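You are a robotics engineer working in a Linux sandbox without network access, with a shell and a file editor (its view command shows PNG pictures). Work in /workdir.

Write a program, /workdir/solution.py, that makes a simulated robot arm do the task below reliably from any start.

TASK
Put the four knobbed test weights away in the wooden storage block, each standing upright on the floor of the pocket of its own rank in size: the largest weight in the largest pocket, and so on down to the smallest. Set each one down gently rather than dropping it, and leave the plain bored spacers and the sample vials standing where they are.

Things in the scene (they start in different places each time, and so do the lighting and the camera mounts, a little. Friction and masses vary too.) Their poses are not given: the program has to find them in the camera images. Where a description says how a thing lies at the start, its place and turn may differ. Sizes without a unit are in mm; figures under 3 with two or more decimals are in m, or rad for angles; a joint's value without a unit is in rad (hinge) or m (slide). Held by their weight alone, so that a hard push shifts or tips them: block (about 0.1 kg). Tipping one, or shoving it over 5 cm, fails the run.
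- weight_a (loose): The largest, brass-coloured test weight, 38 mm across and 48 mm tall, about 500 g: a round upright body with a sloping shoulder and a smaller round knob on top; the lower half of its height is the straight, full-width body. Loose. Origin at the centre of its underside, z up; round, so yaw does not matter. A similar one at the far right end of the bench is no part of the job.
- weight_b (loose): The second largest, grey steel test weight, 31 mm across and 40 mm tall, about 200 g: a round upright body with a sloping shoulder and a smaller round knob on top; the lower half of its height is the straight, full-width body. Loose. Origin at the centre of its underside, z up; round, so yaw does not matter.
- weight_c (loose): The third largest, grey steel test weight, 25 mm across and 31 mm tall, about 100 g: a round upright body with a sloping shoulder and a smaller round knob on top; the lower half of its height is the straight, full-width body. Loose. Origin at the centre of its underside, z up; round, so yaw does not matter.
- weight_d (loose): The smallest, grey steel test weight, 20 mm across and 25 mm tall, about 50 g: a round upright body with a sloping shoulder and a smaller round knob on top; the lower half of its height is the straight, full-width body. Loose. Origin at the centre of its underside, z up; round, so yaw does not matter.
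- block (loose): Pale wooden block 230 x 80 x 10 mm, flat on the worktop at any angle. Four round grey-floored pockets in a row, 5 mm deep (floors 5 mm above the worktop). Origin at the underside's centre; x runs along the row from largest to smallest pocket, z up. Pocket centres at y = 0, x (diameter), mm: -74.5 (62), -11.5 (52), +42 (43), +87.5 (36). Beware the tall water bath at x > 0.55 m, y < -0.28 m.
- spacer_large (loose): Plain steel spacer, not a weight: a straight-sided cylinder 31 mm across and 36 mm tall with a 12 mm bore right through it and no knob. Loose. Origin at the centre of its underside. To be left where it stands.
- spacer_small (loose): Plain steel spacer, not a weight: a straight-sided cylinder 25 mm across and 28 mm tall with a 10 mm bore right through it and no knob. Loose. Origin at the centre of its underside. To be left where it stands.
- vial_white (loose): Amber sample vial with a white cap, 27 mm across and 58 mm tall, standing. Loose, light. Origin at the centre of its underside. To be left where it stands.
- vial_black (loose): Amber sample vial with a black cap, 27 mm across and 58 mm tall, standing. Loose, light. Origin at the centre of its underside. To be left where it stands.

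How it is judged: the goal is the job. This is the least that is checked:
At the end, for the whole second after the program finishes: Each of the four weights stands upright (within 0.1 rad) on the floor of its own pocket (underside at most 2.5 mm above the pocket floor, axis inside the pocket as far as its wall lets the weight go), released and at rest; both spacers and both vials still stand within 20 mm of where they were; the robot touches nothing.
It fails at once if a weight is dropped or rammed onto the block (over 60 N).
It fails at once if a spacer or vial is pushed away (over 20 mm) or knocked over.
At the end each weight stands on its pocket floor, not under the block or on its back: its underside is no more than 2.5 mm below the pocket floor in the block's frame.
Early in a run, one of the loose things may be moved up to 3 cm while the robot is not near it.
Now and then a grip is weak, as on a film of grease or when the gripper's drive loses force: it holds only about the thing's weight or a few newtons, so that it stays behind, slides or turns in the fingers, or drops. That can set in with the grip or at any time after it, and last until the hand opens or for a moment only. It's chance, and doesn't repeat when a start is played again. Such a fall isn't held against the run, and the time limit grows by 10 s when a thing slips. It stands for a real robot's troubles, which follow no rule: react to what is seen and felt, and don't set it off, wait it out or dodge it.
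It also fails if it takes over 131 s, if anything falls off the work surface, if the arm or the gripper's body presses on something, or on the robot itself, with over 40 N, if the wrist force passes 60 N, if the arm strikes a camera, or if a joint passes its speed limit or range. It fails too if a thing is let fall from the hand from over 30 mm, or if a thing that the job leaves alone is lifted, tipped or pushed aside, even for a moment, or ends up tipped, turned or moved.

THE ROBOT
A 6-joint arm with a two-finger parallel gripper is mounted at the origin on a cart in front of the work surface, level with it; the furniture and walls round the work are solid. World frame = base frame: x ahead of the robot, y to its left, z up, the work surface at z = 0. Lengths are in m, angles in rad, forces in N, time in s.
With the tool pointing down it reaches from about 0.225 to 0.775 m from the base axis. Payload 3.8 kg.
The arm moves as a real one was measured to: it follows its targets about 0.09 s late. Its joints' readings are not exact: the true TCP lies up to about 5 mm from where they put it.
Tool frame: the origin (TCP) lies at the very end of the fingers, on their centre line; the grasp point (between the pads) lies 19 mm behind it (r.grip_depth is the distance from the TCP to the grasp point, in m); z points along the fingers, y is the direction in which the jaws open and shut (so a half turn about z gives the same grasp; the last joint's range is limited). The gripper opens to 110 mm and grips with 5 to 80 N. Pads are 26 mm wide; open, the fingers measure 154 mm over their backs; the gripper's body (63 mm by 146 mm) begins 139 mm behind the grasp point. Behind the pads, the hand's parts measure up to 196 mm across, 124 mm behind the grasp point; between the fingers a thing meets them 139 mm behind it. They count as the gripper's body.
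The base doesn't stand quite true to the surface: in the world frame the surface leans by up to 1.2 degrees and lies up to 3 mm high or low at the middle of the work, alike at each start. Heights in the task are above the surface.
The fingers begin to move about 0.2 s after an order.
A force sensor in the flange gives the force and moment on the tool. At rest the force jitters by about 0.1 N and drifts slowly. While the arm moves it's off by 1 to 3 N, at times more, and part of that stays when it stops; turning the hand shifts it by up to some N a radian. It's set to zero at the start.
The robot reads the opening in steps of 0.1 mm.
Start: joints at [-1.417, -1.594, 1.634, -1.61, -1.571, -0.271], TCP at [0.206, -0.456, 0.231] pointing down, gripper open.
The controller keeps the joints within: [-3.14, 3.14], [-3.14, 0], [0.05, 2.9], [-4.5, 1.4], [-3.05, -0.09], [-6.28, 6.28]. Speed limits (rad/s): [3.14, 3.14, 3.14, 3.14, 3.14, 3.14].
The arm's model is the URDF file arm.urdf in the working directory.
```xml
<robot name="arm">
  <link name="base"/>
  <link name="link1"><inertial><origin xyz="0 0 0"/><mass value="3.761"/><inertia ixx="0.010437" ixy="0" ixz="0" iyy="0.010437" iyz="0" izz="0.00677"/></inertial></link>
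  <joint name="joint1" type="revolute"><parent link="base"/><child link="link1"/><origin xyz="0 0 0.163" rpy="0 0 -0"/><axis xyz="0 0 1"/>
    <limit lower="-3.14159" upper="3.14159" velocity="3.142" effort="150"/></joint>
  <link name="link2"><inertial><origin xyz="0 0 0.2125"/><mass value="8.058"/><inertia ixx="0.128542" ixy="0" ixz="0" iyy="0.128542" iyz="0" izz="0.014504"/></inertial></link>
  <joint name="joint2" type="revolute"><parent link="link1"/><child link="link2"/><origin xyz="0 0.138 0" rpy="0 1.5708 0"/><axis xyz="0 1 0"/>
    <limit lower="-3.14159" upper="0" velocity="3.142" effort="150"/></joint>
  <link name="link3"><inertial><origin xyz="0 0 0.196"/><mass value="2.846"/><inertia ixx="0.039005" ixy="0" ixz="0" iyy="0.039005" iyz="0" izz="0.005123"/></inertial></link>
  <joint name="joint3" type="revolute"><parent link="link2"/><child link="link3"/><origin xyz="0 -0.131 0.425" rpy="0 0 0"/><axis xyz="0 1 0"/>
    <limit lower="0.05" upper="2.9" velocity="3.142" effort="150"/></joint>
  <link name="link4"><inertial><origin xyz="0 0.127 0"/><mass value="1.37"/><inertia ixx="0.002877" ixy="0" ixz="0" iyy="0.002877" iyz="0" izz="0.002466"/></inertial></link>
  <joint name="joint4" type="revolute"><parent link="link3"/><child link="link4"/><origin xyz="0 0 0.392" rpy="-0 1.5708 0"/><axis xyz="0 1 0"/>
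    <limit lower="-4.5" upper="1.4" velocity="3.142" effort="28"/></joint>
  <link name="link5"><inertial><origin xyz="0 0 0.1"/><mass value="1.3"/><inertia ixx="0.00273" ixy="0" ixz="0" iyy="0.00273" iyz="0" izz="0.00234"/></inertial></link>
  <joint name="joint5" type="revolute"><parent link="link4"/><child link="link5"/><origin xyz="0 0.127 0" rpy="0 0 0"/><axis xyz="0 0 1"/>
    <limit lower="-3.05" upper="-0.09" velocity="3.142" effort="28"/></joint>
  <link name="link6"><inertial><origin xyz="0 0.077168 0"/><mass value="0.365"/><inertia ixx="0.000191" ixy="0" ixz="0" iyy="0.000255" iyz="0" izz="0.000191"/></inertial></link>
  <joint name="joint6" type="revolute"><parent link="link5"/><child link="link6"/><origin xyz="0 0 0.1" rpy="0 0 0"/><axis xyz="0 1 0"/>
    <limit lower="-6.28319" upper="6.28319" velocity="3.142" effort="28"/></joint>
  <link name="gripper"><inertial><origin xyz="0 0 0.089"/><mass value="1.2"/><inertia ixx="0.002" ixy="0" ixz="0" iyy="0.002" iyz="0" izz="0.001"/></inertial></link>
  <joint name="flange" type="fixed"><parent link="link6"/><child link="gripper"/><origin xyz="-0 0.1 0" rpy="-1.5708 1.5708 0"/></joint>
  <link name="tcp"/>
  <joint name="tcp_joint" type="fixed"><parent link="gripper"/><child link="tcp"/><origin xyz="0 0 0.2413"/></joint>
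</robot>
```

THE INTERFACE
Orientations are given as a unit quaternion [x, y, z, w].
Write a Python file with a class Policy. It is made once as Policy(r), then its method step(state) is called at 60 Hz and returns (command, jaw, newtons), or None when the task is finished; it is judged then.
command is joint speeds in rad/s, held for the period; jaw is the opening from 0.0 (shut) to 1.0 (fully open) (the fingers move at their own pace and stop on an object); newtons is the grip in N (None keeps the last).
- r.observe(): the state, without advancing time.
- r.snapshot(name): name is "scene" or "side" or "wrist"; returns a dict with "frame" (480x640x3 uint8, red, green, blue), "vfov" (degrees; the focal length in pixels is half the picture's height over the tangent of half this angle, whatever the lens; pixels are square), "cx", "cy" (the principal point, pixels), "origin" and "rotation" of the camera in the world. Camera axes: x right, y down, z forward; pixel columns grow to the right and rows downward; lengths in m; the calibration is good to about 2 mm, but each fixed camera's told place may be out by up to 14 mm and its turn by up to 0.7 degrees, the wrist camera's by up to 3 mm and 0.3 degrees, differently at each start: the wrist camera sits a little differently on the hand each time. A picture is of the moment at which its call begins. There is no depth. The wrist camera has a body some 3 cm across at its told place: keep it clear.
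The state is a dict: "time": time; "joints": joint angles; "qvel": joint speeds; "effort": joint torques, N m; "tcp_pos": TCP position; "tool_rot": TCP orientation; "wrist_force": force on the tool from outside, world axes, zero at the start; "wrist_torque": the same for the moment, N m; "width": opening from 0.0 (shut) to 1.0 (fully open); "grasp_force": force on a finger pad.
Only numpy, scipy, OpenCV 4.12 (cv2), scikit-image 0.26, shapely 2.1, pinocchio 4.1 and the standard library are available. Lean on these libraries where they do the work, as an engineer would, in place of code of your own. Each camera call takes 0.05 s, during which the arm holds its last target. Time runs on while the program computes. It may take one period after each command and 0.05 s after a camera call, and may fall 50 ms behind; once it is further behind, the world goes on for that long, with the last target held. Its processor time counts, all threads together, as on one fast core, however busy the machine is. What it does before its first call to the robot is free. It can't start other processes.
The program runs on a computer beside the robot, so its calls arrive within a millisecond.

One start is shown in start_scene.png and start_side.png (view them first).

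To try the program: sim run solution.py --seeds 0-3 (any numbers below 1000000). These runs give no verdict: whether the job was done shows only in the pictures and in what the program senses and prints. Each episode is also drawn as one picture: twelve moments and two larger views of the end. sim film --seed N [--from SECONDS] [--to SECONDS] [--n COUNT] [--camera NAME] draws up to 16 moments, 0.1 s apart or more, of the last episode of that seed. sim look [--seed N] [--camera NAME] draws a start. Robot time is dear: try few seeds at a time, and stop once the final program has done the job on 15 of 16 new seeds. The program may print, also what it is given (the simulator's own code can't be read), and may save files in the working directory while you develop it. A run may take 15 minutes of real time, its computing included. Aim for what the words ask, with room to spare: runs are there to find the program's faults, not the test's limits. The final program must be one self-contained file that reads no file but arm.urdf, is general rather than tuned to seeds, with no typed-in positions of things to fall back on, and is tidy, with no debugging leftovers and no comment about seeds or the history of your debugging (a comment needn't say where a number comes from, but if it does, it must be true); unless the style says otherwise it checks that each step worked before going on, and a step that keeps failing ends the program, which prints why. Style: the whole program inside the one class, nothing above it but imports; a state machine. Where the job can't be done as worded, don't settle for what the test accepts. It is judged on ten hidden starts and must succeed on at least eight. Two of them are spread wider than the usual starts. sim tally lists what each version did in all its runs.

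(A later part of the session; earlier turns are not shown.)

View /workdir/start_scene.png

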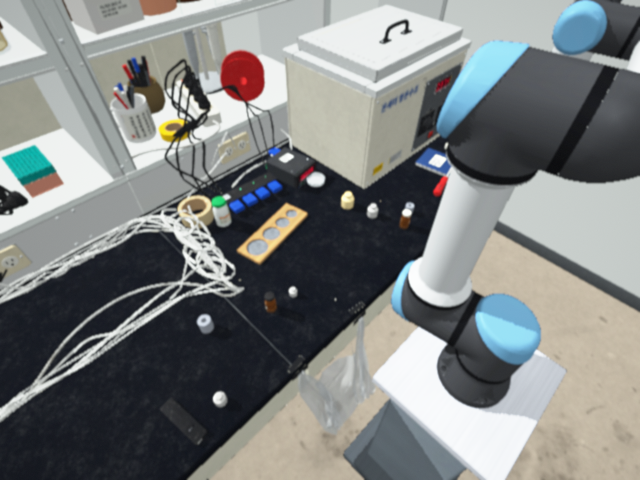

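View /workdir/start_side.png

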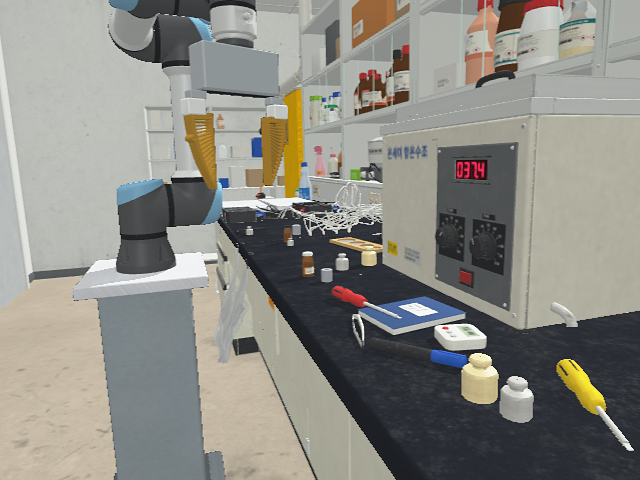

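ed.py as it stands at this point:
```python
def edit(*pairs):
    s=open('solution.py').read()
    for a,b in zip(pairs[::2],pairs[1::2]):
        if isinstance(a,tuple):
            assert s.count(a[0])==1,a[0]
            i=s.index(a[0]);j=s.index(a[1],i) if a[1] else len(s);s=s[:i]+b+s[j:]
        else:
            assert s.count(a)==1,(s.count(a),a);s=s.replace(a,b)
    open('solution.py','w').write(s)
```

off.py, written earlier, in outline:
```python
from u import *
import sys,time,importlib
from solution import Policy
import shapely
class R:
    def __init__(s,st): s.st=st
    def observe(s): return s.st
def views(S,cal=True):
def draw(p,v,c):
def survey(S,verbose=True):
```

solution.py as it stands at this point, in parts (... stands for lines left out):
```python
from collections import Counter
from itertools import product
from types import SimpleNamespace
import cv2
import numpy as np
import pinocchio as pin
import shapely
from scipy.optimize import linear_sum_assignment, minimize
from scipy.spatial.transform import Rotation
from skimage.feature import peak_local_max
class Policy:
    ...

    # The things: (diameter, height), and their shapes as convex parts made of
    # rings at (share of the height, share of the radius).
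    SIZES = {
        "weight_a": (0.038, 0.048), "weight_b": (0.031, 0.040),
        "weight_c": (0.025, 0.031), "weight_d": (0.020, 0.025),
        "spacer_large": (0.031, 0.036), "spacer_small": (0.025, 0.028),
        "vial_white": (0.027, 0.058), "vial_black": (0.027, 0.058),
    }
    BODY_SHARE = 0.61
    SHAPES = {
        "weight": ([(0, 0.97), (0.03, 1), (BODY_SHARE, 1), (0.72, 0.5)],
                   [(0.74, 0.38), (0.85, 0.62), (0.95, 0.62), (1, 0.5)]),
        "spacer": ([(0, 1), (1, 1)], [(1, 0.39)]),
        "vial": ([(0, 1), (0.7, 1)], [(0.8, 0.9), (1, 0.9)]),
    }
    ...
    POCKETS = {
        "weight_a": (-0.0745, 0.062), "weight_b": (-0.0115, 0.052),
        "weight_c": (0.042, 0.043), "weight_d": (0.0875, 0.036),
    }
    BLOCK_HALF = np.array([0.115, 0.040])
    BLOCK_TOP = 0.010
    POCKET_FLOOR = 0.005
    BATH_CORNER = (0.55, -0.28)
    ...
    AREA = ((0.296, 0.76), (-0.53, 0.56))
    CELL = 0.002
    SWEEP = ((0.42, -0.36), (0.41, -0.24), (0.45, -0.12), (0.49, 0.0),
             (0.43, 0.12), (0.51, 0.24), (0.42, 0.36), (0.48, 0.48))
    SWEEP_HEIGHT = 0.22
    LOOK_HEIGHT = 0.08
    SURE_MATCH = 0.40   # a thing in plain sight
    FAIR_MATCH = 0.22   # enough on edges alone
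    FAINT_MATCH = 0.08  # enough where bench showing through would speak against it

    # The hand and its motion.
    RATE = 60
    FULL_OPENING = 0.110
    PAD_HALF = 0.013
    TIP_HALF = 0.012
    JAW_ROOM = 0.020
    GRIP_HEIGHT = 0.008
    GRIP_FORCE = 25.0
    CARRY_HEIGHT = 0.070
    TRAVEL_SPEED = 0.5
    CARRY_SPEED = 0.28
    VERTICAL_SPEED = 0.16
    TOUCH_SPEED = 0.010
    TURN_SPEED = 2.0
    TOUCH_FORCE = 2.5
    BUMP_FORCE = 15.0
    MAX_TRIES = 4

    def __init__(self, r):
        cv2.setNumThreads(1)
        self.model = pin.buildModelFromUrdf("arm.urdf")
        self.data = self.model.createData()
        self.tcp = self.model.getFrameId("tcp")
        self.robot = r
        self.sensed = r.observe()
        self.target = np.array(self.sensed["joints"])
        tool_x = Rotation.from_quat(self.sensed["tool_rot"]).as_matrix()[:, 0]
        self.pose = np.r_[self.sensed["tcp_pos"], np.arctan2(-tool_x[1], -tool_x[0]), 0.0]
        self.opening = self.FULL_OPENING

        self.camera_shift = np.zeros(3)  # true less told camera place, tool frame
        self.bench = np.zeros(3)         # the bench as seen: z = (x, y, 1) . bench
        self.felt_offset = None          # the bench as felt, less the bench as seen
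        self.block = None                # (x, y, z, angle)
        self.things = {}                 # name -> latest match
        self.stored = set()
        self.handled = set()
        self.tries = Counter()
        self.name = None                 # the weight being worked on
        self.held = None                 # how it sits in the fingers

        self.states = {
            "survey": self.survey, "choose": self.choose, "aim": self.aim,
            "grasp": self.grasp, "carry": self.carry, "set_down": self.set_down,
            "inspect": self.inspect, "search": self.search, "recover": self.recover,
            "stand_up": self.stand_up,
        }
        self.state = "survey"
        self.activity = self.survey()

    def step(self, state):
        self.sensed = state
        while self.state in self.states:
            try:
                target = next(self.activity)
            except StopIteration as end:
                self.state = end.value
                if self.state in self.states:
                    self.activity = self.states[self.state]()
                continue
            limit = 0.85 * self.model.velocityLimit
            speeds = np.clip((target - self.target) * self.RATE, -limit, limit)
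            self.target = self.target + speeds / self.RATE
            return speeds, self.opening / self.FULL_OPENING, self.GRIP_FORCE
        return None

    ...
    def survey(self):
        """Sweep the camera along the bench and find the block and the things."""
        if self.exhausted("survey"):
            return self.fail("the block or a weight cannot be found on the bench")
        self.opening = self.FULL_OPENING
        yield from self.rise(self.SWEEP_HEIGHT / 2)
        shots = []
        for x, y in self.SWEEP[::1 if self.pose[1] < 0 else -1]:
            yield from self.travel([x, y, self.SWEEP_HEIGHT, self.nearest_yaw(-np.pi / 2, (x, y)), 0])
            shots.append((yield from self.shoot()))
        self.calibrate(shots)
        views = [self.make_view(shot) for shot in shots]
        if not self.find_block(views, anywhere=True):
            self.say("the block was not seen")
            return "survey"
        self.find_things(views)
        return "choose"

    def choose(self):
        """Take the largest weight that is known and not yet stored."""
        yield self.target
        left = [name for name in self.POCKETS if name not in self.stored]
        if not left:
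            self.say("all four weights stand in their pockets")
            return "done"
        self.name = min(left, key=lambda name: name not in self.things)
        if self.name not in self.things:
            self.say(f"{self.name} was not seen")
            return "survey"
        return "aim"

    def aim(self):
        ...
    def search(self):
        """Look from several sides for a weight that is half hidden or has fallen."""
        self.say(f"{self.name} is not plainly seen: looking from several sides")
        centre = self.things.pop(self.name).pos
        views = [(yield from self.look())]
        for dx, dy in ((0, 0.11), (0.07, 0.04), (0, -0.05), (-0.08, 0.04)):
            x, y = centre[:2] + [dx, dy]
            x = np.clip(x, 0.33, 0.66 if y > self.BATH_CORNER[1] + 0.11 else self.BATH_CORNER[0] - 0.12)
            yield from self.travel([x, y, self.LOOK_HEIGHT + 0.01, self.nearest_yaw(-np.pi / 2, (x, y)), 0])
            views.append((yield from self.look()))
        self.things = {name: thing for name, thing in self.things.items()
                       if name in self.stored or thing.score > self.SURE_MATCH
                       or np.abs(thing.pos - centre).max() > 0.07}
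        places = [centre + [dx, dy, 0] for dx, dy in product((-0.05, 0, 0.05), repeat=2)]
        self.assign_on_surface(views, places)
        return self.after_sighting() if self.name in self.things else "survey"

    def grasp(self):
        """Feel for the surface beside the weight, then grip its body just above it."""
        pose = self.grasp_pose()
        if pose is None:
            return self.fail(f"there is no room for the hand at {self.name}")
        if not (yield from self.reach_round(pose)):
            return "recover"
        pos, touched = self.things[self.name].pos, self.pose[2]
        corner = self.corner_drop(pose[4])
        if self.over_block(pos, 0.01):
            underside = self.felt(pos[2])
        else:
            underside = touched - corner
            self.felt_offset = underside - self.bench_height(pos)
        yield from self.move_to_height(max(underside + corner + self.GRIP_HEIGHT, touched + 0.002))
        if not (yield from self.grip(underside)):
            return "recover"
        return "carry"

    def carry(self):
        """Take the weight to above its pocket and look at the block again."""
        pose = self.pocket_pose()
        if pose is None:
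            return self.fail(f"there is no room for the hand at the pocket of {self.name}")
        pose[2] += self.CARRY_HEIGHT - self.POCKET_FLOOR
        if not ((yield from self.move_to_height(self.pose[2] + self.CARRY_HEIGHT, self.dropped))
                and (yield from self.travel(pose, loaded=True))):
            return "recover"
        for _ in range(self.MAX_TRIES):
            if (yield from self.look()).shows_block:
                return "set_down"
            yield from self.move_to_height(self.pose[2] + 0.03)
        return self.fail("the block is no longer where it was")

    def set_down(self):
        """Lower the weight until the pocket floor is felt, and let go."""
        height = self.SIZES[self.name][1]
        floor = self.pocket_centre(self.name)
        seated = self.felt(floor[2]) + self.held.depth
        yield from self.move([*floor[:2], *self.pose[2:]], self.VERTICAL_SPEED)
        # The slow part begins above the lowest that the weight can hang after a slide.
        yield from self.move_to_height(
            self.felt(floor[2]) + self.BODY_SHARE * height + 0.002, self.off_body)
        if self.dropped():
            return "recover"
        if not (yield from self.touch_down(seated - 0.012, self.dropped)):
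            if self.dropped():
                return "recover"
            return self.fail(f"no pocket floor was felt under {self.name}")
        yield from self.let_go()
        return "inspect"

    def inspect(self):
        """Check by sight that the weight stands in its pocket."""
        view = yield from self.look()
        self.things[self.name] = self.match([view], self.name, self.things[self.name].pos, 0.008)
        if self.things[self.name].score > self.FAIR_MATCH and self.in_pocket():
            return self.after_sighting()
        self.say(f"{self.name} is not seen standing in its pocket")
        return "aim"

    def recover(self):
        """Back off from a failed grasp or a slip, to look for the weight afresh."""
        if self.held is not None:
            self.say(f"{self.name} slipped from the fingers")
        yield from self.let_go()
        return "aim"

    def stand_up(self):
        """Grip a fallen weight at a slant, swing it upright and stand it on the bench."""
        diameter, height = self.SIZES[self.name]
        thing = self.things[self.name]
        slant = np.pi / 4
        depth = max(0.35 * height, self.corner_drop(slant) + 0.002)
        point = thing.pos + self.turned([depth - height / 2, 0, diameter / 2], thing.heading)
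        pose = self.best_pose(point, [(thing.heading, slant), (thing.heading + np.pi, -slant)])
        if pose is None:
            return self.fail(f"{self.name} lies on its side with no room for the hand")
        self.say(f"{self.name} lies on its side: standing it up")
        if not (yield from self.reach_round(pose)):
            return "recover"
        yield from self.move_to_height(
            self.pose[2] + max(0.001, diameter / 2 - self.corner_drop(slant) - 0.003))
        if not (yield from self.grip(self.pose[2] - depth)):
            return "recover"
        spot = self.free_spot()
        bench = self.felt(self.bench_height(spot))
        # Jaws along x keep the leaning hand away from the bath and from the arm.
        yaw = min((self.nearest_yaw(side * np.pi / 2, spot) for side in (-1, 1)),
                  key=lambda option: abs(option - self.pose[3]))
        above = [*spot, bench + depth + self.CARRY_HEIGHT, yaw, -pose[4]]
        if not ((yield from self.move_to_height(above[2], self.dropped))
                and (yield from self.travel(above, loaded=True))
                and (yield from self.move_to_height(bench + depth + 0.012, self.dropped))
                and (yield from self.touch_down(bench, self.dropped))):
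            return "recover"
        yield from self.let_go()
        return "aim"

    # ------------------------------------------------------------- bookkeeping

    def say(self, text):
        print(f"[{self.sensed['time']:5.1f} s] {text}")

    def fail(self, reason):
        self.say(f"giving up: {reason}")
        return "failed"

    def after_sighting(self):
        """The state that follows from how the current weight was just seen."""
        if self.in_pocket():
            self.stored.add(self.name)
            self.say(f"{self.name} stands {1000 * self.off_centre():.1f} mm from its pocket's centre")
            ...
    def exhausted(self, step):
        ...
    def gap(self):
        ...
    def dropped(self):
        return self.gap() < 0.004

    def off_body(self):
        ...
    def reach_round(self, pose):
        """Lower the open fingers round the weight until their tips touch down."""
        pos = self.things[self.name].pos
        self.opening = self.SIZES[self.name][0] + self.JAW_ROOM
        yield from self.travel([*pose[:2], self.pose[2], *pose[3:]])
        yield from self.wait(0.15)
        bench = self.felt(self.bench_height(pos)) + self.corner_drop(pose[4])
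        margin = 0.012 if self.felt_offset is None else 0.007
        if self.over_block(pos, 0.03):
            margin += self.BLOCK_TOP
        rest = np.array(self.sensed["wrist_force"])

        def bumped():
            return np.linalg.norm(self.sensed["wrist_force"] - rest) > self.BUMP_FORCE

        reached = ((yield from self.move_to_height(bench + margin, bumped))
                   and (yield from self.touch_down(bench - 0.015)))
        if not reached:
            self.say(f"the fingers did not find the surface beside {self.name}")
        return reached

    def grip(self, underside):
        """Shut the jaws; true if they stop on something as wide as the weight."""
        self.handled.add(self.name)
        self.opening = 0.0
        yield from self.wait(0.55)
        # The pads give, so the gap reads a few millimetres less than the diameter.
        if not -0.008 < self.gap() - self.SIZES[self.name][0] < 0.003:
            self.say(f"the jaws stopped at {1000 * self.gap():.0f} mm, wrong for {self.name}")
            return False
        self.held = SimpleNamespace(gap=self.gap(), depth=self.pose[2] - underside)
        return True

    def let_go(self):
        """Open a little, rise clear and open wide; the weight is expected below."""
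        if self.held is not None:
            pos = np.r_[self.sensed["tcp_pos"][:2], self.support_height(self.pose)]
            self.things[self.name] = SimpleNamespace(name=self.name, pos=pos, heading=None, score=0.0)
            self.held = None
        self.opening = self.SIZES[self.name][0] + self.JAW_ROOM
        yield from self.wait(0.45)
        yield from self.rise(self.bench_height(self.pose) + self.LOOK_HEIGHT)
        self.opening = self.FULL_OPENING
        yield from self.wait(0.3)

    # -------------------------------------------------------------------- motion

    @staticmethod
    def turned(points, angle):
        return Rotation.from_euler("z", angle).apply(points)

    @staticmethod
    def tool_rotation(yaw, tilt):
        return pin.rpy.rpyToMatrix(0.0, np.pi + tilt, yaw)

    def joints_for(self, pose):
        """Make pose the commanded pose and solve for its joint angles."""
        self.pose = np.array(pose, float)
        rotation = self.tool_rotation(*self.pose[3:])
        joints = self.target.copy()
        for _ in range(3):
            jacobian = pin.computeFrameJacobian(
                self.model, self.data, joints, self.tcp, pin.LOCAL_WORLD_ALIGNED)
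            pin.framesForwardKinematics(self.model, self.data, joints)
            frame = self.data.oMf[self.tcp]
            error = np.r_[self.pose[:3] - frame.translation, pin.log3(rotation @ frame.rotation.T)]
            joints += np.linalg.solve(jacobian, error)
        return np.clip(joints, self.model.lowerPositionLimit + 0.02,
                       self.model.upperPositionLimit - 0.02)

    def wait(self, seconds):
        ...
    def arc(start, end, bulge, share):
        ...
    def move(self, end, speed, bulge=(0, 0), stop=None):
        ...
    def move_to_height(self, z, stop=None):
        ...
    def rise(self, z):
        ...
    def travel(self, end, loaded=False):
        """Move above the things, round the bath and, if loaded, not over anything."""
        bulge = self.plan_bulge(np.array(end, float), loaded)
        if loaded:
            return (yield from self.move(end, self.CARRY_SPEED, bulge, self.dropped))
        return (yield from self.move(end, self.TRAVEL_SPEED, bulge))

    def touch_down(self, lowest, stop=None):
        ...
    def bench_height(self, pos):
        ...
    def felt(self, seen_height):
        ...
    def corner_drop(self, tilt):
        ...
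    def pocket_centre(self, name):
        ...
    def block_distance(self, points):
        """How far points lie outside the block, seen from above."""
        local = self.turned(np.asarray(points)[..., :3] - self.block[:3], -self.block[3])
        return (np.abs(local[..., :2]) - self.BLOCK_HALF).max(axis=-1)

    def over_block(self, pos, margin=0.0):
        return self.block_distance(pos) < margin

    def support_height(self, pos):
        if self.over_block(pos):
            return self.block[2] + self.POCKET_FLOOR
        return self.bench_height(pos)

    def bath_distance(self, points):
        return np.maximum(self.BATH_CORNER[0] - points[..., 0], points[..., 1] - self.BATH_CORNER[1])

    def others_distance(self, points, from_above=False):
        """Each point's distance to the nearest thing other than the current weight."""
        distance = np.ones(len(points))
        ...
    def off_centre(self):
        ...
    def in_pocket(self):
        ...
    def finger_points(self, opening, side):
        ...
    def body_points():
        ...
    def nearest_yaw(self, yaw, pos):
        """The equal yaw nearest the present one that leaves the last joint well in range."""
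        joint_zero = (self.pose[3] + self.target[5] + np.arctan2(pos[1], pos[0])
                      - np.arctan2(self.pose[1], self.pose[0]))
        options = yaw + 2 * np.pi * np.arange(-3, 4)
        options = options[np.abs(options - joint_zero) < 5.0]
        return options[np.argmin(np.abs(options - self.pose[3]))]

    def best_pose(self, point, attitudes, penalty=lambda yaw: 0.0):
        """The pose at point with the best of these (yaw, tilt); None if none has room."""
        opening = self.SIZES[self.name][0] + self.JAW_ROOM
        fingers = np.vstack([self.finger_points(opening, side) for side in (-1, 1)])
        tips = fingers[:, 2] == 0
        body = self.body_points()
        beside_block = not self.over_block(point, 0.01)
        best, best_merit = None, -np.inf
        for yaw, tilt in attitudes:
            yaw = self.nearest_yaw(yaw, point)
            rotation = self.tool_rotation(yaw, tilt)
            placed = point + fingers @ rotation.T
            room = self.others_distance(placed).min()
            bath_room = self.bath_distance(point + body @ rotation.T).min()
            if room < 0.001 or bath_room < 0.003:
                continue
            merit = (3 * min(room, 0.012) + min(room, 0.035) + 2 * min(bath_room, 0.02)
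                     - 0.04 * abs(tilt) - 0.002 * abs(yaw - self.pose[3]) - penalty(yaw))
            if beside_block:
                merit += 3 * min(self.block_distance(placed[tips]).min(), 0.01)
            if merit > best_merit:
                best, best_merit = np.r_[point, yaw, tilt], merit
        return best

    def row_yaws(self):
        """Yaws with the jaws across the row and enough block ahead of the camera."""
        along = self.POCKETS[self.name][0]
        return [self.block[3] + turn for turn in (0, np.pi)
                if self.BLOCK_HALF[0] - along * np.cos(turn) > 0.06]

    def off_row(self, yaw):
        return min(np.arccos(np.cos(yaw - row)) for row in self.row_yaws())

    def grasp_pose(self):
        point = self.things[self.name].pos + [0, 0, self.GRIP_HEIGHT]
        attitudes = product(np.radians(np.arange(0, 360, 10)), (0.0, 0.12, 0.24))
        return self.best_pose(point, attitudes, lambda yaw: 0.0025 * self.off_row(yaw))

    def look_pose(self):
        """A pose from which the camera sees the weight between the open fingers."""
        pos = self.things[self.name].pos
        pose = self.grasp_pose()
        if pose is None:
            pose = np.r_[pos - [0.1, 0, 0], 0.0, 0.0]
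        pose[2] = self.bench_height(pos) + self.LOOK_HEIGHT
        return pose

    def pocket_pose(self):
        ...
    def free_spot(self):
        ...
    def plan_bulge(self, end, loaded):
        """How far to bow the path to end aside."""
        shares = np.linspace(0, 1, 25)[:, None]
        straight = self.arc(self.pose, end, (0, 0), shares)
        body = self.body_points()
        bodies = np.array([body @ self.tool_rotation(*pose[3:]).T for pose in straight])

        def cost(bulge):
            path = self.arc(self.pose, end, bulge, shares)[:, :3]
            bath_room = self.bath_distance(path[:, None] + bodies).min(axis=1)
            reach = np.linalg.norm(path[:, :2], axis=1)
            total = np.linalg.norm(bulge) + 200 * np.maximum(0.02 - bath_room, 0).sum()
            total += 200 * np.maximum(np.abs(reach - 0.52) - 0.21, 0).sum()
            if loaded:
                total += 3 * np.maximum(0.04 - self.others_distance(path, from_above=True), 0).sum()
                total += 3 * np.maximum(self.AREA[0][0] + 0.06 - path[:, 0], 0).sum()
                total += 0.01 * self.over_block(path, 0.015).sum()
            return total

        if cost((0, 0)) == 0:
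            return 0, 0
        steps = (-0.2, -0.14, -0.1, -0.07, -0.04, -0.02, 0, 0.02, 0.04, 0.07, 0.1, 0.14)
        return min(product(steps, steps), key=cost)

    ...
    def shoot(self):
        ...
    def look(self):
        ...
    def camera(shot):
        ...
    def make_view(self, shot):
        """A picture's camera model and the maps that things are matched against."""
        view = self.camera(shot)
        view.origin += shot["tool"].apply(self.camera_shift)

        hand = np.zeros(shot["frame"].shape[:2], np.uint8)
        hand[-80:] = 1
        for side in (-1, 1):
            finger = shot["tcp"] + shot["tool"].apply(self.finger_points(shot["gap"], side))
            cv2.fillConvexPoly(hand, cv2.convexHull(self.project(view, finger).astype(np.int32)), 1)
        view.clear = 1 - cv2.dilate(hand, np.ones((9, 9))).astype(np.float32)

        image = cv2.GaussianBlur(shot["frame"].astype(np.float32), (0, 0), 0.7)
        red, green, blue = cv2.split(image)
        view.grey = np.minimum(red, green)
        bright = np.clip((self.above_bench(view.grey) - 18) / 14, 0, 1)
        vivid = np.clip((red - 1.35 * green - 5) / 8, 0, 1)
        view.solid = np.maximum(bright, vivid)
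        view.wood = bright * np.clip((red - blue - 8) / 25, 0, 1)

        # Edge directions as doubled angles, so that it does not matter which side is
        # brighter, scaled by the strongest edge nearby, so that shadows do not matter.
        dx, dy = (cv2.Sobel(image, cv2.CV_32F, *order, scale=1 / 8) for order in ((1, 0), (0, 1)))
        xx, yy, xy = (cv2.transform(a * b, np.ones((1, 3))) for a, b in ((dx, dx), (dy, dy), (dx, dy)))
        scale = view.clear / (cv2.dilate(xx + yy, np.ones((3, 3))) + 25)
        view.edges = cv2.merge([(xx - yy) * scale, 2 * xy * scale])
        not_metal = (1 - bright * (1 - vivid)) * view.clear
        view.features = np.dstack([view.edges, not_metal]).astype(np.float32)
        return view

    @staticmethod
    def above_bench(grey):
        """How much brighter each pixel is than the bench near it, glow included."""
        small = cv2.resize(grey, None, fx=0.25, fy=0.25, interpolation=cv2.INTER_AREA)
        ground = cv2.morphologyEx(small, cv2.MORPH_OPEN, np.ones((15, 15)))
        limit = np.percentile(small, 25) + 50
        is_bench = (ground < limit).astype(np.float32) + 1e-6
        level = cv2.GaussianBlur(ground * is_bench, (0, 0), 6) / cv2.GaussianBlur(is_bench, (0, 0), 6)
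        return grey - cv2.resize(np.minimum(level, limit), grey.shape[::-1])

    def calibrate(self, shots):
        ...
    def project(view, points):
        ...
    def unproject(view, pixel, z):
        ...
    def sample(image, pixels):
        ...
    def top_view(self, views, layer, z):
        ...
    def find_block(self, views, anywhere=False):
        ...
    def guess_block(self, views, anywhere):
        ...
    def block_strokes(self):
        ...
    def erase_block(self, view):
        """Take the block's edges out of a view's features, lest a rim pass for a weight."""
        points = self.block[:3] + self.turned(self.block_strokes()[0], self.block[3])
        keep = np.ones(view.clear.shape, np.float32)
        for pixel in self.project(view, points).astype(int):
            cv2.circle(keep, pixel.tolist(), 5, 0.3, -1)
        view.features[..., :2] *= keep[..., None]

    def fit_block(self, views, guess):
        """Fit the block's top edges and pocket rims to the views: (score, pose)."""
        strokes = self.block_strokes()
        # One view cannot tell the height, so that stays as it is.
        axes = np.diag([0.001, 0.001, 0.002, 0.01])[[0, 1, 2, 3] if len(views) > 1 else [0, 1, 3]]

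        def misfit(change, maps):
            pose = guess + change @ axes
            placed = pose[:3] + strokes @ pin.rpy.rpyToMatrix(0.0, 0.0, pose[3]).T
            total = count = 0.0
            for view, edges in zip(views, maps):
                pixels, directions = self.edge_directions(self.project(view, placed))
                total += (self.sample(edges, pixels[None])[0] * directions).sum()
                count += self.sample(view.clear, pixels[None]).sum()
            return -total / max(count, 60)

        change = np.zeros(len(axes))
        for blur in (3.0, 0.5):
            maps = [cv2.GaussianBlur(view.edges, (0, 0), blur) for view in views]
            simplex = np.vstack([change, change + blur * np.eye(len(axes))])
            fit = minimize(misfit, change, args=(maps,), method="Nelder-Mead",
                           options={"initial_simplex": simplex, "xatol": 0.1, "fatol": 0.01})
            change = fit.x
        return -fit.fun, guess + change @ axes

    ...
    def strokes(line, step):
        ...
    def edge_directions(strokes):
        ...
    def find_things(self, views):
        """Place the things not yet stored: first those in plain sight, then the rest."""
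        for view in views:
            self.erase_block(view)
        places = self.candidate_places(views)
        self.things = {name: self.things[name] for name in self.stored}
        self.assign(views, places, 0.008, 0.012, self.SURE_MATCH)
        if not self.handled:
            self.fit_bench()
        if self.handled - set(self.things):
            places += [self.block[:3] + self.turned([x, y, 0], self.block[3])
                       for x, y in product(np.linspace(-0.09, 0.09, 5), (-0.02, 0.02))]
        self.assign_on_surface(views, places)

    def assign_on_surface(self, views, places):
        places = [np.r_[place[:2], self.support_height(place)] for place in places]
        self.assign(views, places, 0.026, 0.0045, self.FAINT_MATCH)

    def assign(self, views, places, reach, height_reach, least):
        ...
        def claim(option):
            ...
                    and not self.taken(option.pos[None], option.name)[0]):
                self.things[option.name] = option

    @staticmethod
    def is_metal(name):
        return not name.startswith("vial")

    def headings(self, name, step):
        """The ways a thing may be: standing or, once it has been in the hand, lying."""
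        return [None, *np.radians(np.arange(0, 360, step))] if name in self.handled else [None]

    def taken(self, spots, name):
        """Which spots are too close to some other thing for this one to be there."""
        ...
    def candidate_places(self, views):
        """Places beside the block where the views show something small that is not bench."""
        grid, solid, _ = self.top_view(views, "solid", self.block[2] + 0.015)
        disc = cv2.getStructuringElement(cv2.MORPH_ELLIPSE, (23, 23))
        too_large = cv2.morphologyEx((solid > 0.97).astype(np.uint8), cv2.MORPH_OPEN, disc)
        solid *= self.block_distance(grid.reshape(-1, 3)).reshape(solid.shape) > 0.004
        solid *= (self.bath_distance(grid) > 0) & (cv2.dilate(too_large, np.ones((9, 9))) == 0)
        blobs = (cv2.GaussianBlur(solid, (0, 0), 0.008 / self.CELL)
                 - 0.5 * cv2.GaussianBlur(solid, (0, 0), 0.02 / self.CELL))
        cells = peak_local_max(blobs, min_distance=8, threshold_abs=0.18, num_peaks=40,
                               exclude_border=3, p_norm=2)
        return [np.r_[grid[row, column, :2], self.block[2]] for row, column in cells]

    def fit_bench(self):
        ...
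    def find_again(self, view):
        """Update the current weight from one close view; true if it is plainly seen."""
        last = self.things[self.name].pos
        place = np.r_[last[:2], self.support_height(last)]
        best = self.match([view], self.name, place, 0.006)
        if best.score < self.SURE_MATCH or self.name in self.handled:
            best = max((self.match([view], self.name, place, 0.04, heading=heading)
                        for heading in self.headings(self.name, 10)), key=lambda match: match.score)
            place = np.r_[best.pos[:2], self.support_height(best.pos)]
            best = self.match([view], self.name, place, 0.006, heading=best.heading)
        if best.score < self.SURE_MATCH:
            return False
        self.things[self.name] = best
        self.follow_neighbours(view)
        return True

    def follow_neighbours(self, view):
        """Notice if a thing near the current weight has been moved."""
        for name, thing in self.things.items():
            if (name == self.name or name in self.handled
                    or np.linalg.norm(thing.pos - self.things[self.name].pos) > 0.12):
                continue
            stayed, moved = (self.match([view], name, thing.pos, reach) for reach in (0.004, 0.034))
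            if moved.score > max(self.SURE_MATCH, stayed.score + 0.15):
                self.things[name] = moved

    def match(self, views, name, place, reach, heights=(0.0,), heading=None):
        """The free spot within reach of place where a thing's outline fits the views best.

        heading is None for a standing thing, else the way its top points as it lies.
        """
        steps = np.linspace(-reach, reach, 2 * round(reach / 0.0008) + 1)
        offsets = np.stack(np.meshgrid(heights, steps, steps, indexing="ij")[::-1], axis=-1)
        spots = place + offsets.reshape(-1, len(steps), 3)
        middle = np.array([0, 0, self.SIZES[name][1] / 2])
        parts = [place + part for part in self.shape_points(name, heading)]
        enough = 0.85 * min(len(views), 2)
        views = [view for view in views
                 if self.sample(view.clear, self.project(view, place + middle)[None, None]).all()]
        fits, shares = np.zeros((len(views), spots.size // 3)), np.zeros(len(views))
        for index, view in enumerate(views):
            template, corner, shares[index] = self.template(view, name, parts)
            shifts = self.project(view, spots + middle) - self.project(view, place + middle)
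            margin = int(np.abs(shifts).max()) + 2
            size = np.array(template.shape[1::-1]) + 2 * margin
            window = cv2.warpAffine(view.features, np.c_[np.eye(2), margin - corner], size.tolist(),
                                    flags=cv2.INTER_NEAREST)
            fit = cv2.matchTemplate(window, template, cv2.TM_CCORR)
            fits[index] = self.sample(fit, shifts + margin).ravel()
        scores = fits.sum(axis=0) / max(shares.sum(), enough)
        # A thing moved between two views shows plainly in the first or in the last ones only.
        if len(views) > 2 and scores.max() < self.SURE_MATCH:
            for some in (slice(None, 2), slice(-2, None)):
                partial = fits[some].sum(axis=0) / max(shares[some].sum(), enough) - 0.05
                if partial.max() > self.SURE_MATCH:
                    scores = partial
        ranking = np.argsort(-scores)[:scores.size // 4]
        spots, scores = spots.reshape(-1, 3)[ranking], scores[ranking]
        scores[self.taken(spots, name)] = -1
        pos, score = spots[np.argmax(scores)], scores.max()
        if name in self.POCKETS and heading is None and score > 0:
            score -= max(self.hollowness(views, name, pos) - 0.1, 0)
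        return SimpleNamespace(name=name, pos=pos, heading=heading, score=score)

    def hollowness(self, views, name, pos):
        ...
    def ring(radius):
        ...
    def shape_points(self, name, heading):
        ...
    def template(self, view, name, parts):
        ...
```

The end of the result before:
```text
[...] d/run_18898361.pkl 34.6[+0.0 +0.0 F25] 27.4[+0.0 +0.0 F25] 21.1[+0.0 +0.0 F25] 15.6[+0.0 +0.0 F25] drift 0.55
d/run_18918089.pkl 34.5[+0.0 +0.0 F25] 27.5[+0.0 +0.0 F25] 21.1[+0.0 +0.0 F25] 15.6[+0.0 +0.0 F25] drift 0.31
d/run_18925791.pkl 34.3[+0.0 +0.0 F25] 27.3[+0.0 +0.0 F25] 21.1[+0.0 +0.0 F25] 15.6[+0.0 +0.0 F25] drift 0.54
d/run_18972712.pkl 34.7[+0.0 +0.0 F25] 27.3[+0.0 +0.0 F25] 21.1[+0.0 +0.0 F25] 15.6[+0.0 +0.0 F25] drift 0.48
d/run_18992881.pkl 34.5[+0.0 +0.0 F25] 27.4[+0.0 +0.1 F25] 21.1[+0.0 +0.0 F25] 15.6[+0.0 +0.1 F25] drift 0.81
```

```bash
cd /workdir; export OMP_NUM_THREADS=1; python3 - <<'E'
from ed import edit
edit('''        "vial_white": (0.027, 0.058), "vial_black": (0.027, 0.058),''','''        "vial_1": (0.027, 0.058), "vial_2": (0.027, 0.058),''',
"    JAW_ROOM = 0.020\n","    WRIST_BACK = 0.341\n    WRIST_REACH = (0.27, 0.76)\n    JAW_ROOMS = (0.020, 0.012, 0.007)\n",
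"    GRIP_FORCE = 25.0\n",'''    GRIP_FORCES = {"weight_a": 28.0, "weight_b": 20.0, "weight_c": 15.0, "weight_d": 12.0}\n''',
"    TOUCH_SPEED = 0.010\n","    NEARING_SPEED = 0.03\n    TOUCH_SPEED = 0.010\n",
"MAX_TRIES = 4","MAX_TRIES = 6",
"        self.opening = self.FULL_OPENING\n\n        self.camera_shift","        self.opening = self.FULL_OPENING\n        self.jaw_room = self.JAW_ROOMS[0]\n\n        self.camera_shift",
"self.GRIP_FORCE\n","self.GRIP_FORCES.get(self.name)\n",
'"""Take the largest weight that is known and not yet stored."""','"""Of the weights left, take the largest among those seen and tried least."""',
"key=lambda name: name not in self.things)",'key=lambda name: (name not in self.things, self.tries["aim", name]))',
("            x = np.clip(x, 0.33","            yield from self.travel([x, y, self.LOOK"),
'''            farthest = np.sqrt(self.WRIST_REACH[1] ** 2 - y ** 2)
            if y < self.BATH_CORNER[1] + 0.11:
                farthest = min(farthest, self.BATH_CORNER[0] - 0.12)
            x = np.clip(x, self.WRIST_REACH[0] + 0.06, farthest)
''',
'''            return self.fail(f"there is no room for the hand at {self.name}")''',
'''            self.say(f"there is no room for the hand at {self.name}")
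            return "choose"''',
'''        for _ in range(self.MAX_TRIES):
            if (yield''','''        for _ in range(3):
            if (yield''',
("        # The slow part begins","        yield from self.let_go()\n        return \"inspect\""),
'''        # Slow down where shut fingers could meet the weight had it fallen, and creep
        # from the lowest that it can hang after a slide.
        for clear, speed in ((height + 0.007, self.VERTICAL_SPEED),
                             (self.BODY_SHARE * height + 0.003, self.NEARING_SPEED)):
            if not self.off_body():
                yield from self.move([*floor[:2], self.felt(floor[2]) + clear, *self.pose[3:]],
                                     speed, stop=self.off_body)
        touched = yield from self.touch_down(seated - 0.015, self.dropped)
        if self.dropped():
            return "recover"
        if not touched:
            return self.fail(f"no pocket floor was felt under {self.name}")
''',
("        self.things[self.name] = self.match([view], self.name, self.things","        if self.things[self.name].score > self.FAIR"),
'''        self.things[self.name] = self.match_any_way(view, self.things[self.name].pos, 0.01)
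''',
'''            self.say(f"{self.name} slipped from the fingers")
''','''            self.say(f"{self.name} slipped from the fingers")
            # Stored weights that it may have struck are to be looked at again.
            self.stored = {name for name in self.stored
                           if np.linalg.norm(self.things[name].pos[:2] - self.held.place) > 0.07}
''',
('    def stand_up(self','    # ------------------------------------------------------------- book'),
'''    def stand_up(self):
        """Grip a fallen weight at a slant, swing it upright and stand it on the bench.

        Where the hand cannot lean, the weight is first laid somewhere better.
        """
        diameter, height = self.SIZES[self.name]
        thing = self.things[self.name]
        slant = np.pi / 4
        depth = max(0.35 * height, self.corner_drop(slant) + 0.001)
        point = thing.pos + self.turned([depth - height / 2, 0, diameter / 2], thing.heading)
        pose = None
        if not self.over_block(point, 0.01):
            pose = self.best_pose(point, [(thing.heading, slant), (thing.heading + np.pi, -slant)])
        if pose is None:
            pose = self.best_pose(point, [(thing.heading, 0.0), (thing.heading + np.pi, 0.0)])
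        if pose is None:
            self.say(f"{self.name} lies on its side with no room for the hand")
            return "choose"
        self.say(f"{self.name} lies on its side: {'standing it up' if pose[4] else 'moving it clear'}")
        if not (yield from self.reach_round(pose)):
            return "recover"
        yield from self.move_to_height(
            self.pose[2] + max(0.001, 0.35 * diameter - self.corner_drop(slant)))
        if not (yield from self.grip(self.pose[2] - depth)):
            return "recover"
        spot = self.free_spot()
        bench = self.felt(self.bench_height(spot))
        # Jaws along x keep the leaning hand away from the bath and from the arm.
        yaw = min((self.nearest_yaw(side * np.pi / 2, spot) for side in (-1, 1)),
                  key=lambda option: abs(option - self.pose[3]))
        above = [*spot, bench + depth + self.CARRY_HEIGHT, yaw, -pose[4]]
        if not ((yield from self.move_to_height(above[2], self.dropped))
                and (yield from self.travel(above, loaded=True))
                and (yield from self.move_to_height(bench + height, self.dropped))
                and (yield from self.touch_down(bench - 0.01, self.dropped))):
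            return "recover"
        yield from self.let_go()
        return "aim"

''',
"        return self.gap() < 0.004\n","        return self.gap() < 0.003\n",
'''        self.sensed = state
''','''        self.sensed = state
        if self.held is not None and not self.dropped():
            self.held.place = np.array(state["tcp_pos"][:2])
''',
"depth=self.pose[2] - underside)","depth=self.pose[2] - underside, place=self.pose[:2])",
'''            pos = np.r_[self.sensed["tcp_pos"][:2], self.support_height(self.pose)]
''','''            pos = self.on_surface(self.held.place)
''',
("    def support_height(self","    def bath_distance"),'''    def on_surface(self, pos):
        """The point at which a thing at this x and y would rest."""
        pos = np.r_[pos[:2], self.bench_height(pos)]
        if self.over_block(pos):
            sunk = any(np.linalg.norm((pos - self.pocket_centre(name))[:2]) < diameter / 2
                       for name, (_, diameter) in self.POCKETS.items())
            pos[2] = self.block[2] + (self.POCKET_FLOOR if sunk else self.BLOCK_TOP)
        return pos

''',
"[np.r_[place[:2], self.support_height(place)] for place in places]","[self.on_surface(place) for place in places]",
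'''        pos = self.things[self.name].pos
        self.opening = self.SIZES[self.name][0] + self.JAW_ROOM''','''        pos = self.things[self.name].pos
        self.opening = self.SIZES[self.name][0] + self.jaw_room''',
'''        self.opening = self.SIZES[self.name][0] + self.JAW_ROOM''','''        self.opening = self.SIZES[self.name][0] + self.jaw_room''',
("    def best_pose(self","    def row_yaws"),
'''    def best_pose(self, point, attitudes, penalty=lambda yaw: 0.0):
        """The pose at point with the best of these (yaw, tilt); None if none has room.

        Also settles how far the jaws open there: less in a crowded place.
        """
        poses = [np.r_[point, self.nearest_yaw(yaw, point), tilt] for yaw, tilt in attitudes]
        for jaw_room in self.JAW_ROOMS:
            merits = self.pose_merits(poses, jaw_room) - [penalty(pose[3]) for pose in poses]
            if np.isfinite(merits.max()):
                self.jaw_room = jaw_room
                return poses[np.argmax(merits)]
        return None

    def pose_merits(self, poses, jaw_room):
        """Rate poses by the room round the hand, then by how little it turns and leans."""
        opening = self.SIZES[self.name][0] + jaw_room
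        fingers = np.vstack([self.finger_points(opening, side) for side in (-1, 1)])
        body = self.body_points()
        merits = np.full(len(poses), -np.inf)
        for index, pose in enumerate(poses):
            point, rotation = pose[:3], self.tool_rotation(*pose[3:])
            placed = point + fingers @ rotation.T
            room = self.others_distance(placed).min()
            bath_room = self.bath_distance(point + body @ rotation.T).min()
            reach = np.linalg.norm((point - self.WRIST_BACK * rotation[:, 2])[:2])
            if room < jaw_room / 5 or bath_room < 0.003 or reach != np.clip(reach, *self.WRIST_REACH):
                continue
            merits[index] = (3 * min(room, 0.012) + min(room, 0.035) + 2 * min(bath_room, 0.02)
                             - 0.04 * abs(pose[4]) - 0.002 * abs(pose[3] - self.pose[3]))
            if not self.over_block(point, 0.005):
                merits[index] += 3 * min(self.block_distance(placed[fingers[:, 2] == 0]).min(), 0.01)
        return merits

''',
("        bodies = np.array([body @","            if loaded:\n                total"),
'''        rotations = np.array([self.tool_rotation(*pose[3:]) for pose in straight])
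        bodies = body @ rotations.transpose(0, 2, 1)

        def cost(bulge):
            path = self.arc(self.pose, end, bulge, shares)[:, :3]
            bath_room = self.bath_distance(path[:, None] + bodies).min(axis=1)
            reach = np.linalg.norm(path[:, :2] - self.WRIST_BACK * rotations[:, :2, 2], axis=1)
            easy_reach = np.clip(reach, self.WRIST_REACH[0] + 0.04, self.WRIST_REACH[1] - 0.03)
            total = np.linalg.norm(bulge) + 200 * np.maximum(0.02 - bath_room, 0).sum()
            total += 200 * np.abs(reach - easy_reach).sum()
''',
"self.above_bench(view.grey)","self.above_bench(view.grey, red - blue)",
("    def above_bench(","        level = cv2"),'''    def above_bench(grey, warmth):
        """How much brighter each pixel is than the bench near it, glow included."""
        small = cv2.resize(grey, None, fx=0.25, fy=0.25, interpolation=cv2.INTER_AREA)
        ground = cv2.morphologyEx(small, cv2.MORPH_OPEN, np.ones((15, 15)))
        wooden = cv2.morphologyEx(warmth[::4, ::4], cv2.MORPH_CLOSE, np.ones((21, 21))) > 35
        limit = np.percentile(small, 25) + 50
        is_bench = ((ground < limit) & ~wooden).astype(np.float32) + 1e-6
''',
('        """Take the block\'s edges out','    def fit_block'),'''        """Play the block down in a view's features: its rims are no weights, its shadows no bench."""
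        points = self.block[:3] + self.turned(self.block_strokes()[0], self.block[3])
        pixels = self.project(view, points).astype(np.int32)
        keep = np.ones_like(view.features)
        cv2.fillConvexPoly(keep, cv2.convexHull(pixels), (1, 1, 0))
        for pixel in pixels:
            cv2.circle(keep, pixel.tolist(), 5, (0.3, 0.3, 0), -1)
        view.features *= keep

''',
("        self.assign(views, places, 0.008","    @staticmethod\n    def is_metal"),
'''        heights = np.linspace(-0.012, 0.012, 17)
        self.assign([self.match(views, name, place, 0.008, heights)
                     for name, place in product(self.missing(), places)], self.SURE_MATCH)
        if not self.handled:
            self.fit_bench()
        places = [place for place in places if not self.taken(place[None], 0.0)[0]]
        if self.handled & set(self.missing()):
            places += [self.block[:3] + self.turned([x, y, 0], self.block[3])
                       for x, y in product(np.linspace(-0.09, 0.09, 5), (-0.02, 0.02))]
        self.find_missing(views, places)

    def missing(self):
        return [name for name in self.SIZES if name not in self.things]

    def find_missing(self, views, places):
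        """Look widely round the places for the missing things, even if half hidden or lying."""
        options = []
        for name, place in product(self.missing(), map(self.on_surface, places)):
            options.append(self.match(views, name, place, 0.026, np.linspace(-0.0045, 0.0045, 7)))
            if name in self.handled:
                options += [self.match(views, name, place, 0.026, heading=heading)
                            for heading in np.radians(np.arange(0, 360, 20))]
        self.assign(options, self.FAINT_MATCH)

    def assign(self, options, least):
        """Give each missing thing its best match, no two in one spot."""
        def claim(option):
            """A small outline also fits inside a larger thing, so the larger go first."""
            return option.score + 8 * self.SIZES[option.name][0] * self.is_metal(option.name)

        for option in sorted(options, key=claim, reverse=True):
            on_block = self.over_block(option.pos)
            needed = least if self.is_metal(option.name) and not on_block else max(least, self.FAIR_MATCH)
            if (option.name not in self.things and option.score > needed
                    and (option.name in self.handled or not on_block)
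                    and not self.taken(option.pos[None], self.SIZES[option.name][0])[0]):
                self.things[option.name] = option

''',
("    def headings(self","                result |="),'''    def taken(self, spots, diameter, ignore=None):
        """Which spots are too close to a known thing for one of this diameter to be there."""
        result = np.zeros(len(spots), bool)
        for name, thing in self.things.items():
            if name != ignore:
                apart = 0.4 * (diameter + self.SIZES[name][0])
''',
"self.taken(spots, name)]","self.taken(spots, self.SIZES[name][0], ignore=name)]",
"        blobs = (cv2","        solid *= np.hypot(grid[..., 0], grid[..., 1]) < self.WRIST_REACH[1]\n        blobs = (cv2",
("        last = self.things[self.name].pos\n","        if best.score < self.SURE_MATCH:\n            return False"),
'''        place = self.things[self.name].pos
        best = self.match_any_way(view, place, 0.006)
        if best.score < self.SURE_MATCH or self.name in self.handled:
            best = self.match_any_way(view, self.match_any_way(view, place, 0.04).pos, 0.006)
''',
"    def follow_neighbours(self",'''    def match_any_way(self, view, place, reach):
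        """Match the current weight as standing or, once it has been in the hand, as lying."""
        headings = np.radians(np.arange(0, 360, 10)) if self.name in self.handled else []
        options = [self.match([view], self.name, self.on_surface(place), reach, heading=heading)
                   for heading in (None, *headings)]
        return max(options, key=lambda option: option.score + 0.04 * (option.heading is None))

    def follow_neighbours(self''')
E
sed -i 's/s.support_height(s.pose)/s.on_surface(s.pose)[2]/' wrap.txt
cat > rp.py <<'E'
from off import *
from multiprocessing import Pool
def run(f):
    S,L=pickle.load(open(f,'rb'));p,V=views(S);p.find_block(V[:8],True);p.find_things(V[:8]);o=[f+' '+' '.join('%s%.2f'%(n[0]+n.split('_')[1][0],t.score) for n,t in sorted(p.things.items()))]
    for c,v in zip(S[8:],V[8:]):
        p.name=c['name']
        if c['state'] in('carry','inspect'): p.find_block([v]);bs=p.fit_block([v],p.block)[0]
        p.erase_block(v)
        if c['state']=='carry': o.append('blk%.2f'%bs)
        if c['state']=='aim' and p.name not in p.handled:
            for n,t in p.things.items():
                if n!=p.name and n not in p.handled and np.linalg.norm(t.pos-p.things[p.name].pos)<.12:
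                    a,b=(p.match([v],n,t.pos,r) for r in(.004,.034))
                    if a.score<.4 or b.score>a.score+.02:o.append('\n     nb %s %.2f %.2f d%.0f'%(n,a.score,b.score,1e3*np.linalg.norm(b.pos-t.pos)))
        if c['state']=='inspect':
            p.handled.add(p.name);pc=p.pocket_centre(p.name);m=p.match([v],p.name,pc,.01);p.things[p.name]=m
            ly=max(p.match([v],p.name,pc,.01,heading=h).score for h in np.arange(0,6.28,.17))
            e=[round(float(p.match([v],n,p.pocket_centre(n),.006).score),2) for n in p.POCKETS if n not in p.handled]
            o.append('\n  %s up %.2f lying %.2f off %.1f empty %s'%(p.name,m.score,ly,p.off_centre()*1e3,e))
    return ' '.join(o)
with Pool(4) as P: print('\n'.join(P.map(run,sys.argv[1:])))
E
python3 rp.py d/run*
```

```text
d/run_18516080.pkl sl0.68 ss0.64 v10.53 v20.42 wa0.65 wb0.65 wc0.63 wd0.64 
     nb vial_2 0.39 0.39 d1 blk0.61 
  weight_a up 0.59 lying 0.27 off 0.0 empty [0.08, 0.12, 0.0] blk0.59 
  weight_b up 0.55 lying 0.28 off 0.8 empty [0.1, 0.1] blk0.61 
  weight_c up 0.46 lying 0.27 off 0.8 empty [0.13] blk0.64 
  weight_d up 0.36 lying 0.26 off 0.8 empty []
d/run_18516251.pkl sl0.36 ss0.61 v10.53 v20.45 wa0.66 wb0.68 wc0.68 wd0.59 blk0.54 
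  weight_a up 0.53 lying 0.27 off 1.9 empty [0.08, 0.11, 0.0] 
     nb weight_d 0.00 0.00 d48 blk0.57 
  weight_b up 0.42 lying 0.28 off 1.2 empty [0.09, 0.09] blk0.64 
  weight_c up 0.46 lying 0.29 off 0.8 empty [0.1] blk0.65 
  weight_d up 0.50 lying 0.30 off 1.2 empty []
d/run_18835167.pkl sl0.66 ss0.62 v10.54 v20.44 wa0.67 wb0.62 wc0.63 wd0.61 blk0.57 
  weight_a up 0.56 lying 0.28 off 1.9 empty [0.08, 0.11, 0.0] 
     nb weight_c 0.00 0.00 d48 
     nb vial_1 0.25 0.25 d3 
     nb vial_2 0.36 0.36 d8 blk0.58 
  weight_b up 0.38 lying 0.24 off 5.1 empty [0.09, 0.13] 
     nb vial_2 0.37 0.38 d2 blk0.62 
  weight_c up 0.40 lying 0.24 off 0.8 empty [0.11] blk0.65 
  weight_d up 0.52 lying 0.31 off 1.7 empty []
d/run_18836860.pkl sl0.66 ss0.60 v10.55 v20.43 wa0.60 wb0.18 wc0.62 wd0.49 blk0.53 
  weight_a up 0.61 lying 0.25 off 0.8 empty [0.06, 0.12, 0.0] blk0.54 
  weight_b up 0.61 lying 0.31 off 0.8 empty [0.1, 0.11] 
     nb vial_1 0.00 0.00 d48 blk0.55 
  weight_c up 0.62 lying 0.32 off 0.0 empty [0.09] blk0.61 
  weight_d up 0.54 lying 0.33 off 0.8 empty []
d/run_18880870.pkl sl0.53 ss0.55 v10.49 v20.42 wa0.53 wb0.57 wc0.53 wd0.54 blk0.51 
  weight_a up 0.31 lying 0.16 off 0.8 empty [0.07, 0.12, 0.0] blk0.56 
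  weight_b up 0.41 lying 0.21 off 1.2 empty [0.1, 0.11] blk0.61 
  weight_c up 0.52 lying 0.29 off 0.8 empty [0.08] blk0.64 
  weight_d up 0.51 lying 0.30 off 0.8 empty []
d/run_18898361.pkl sl0.70 ss0.46 v10.55 v20.32 wa0.64 wb0.64 wc0.62 wd0.18 
     nb vial_1 0.00 0.00 d48 blk0.57 
  weight_a up 0.54 lying 0.26 off 1.7 empty [0.07, 0.08, 0.0] blk0.60 
  weight_b up 0.40 lying 0.20 off 1.2 empty [0.08, 0.12] 
     nb vial_2 0.34 0.33 d3 blk0.68 
  weight_c up 0.39 lying 0.26 off 0.8 empty [0.07] blk0.67 
  weight_d up 0.37 lying 0.25 off 1.2 empty []
d/run_18918089.pkl sl0.71 ss0.64 v10.60 v20.47 wa0.68 wb0.38 wc0.64 wd0.62 blk0.60 
  weight_a up 0.46 lying 0.24 off 0.8 empty [0.09, 0.12, 0.13] blk0.56 
  weight_b up 0.37 lying 0.22 off 1.7 empty [0.07, 0.13] blk0.61 
  weight_c up 0.46 lying 0.29 off 1.2 empty [0.12] blk0.63 
  weight_d up 0.45 lying 0.28 off 0.0 empty []
d/run_18925791.pkl sl0.61 ss0.58 v10.58 v20.46 wa0.33 wb0.69 wc0.62 wd0.61 blk0.60 
  weight_a up 0.62 lying 0.29 off 0.8 empty [0.07, 0.11, 0.0] blk0.60 
  weight_b up 0.34 lying 0.21 off 1.7 empty [0.09, 0.11] blk0.62 
  weight_c up 0.48 lying 0.26 off 0.8 empty [0.11] blk0.66 
  weight_d up 0.33 lying 0.28 off 0.0 empty []
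d/run_18972712.pkl sl0.64 ss0.60 v10.59 v20.49 wa0.67 wb0.35 wc0.59 wd0.58 blk0.55 
  weight_a up 0.51 lying 0.26 off 0.8 empty [0.07, 0.11, 0.0] blk0.57 
  weight_b up 0.46 lying 0.31 off 0.8 empty [0.11, 0.07] blk0.60 
  weight_c up 0.46 lying 0.33 off 1.2 empty [0.1] blk0.64 
  weight_d up 0.43 lying 0.30 off 1.9 empty []
d/run_18992881.pkl sl0.76 ss0.66 v10.55 v20.40 wa0.61 wb0.61 wc0.58 wd0.62 
     nb vial_1 0.00 0.00 d48 blk0.64 
  weight_a up 0.55 lying 0.29 off 1.2 empty [0.1, 0.09, 0.0] blk0.61 
  weight_b up 0.48 lying 0.27 off 1.2 empty [0.11, 0.18] blk0.64 
  weight_c up 0.46 lying 0.28 off 0.8 empty [0.14] blk0.67 
  weight_d up 0.49 lying 0.33 off 0.0 empty []
```

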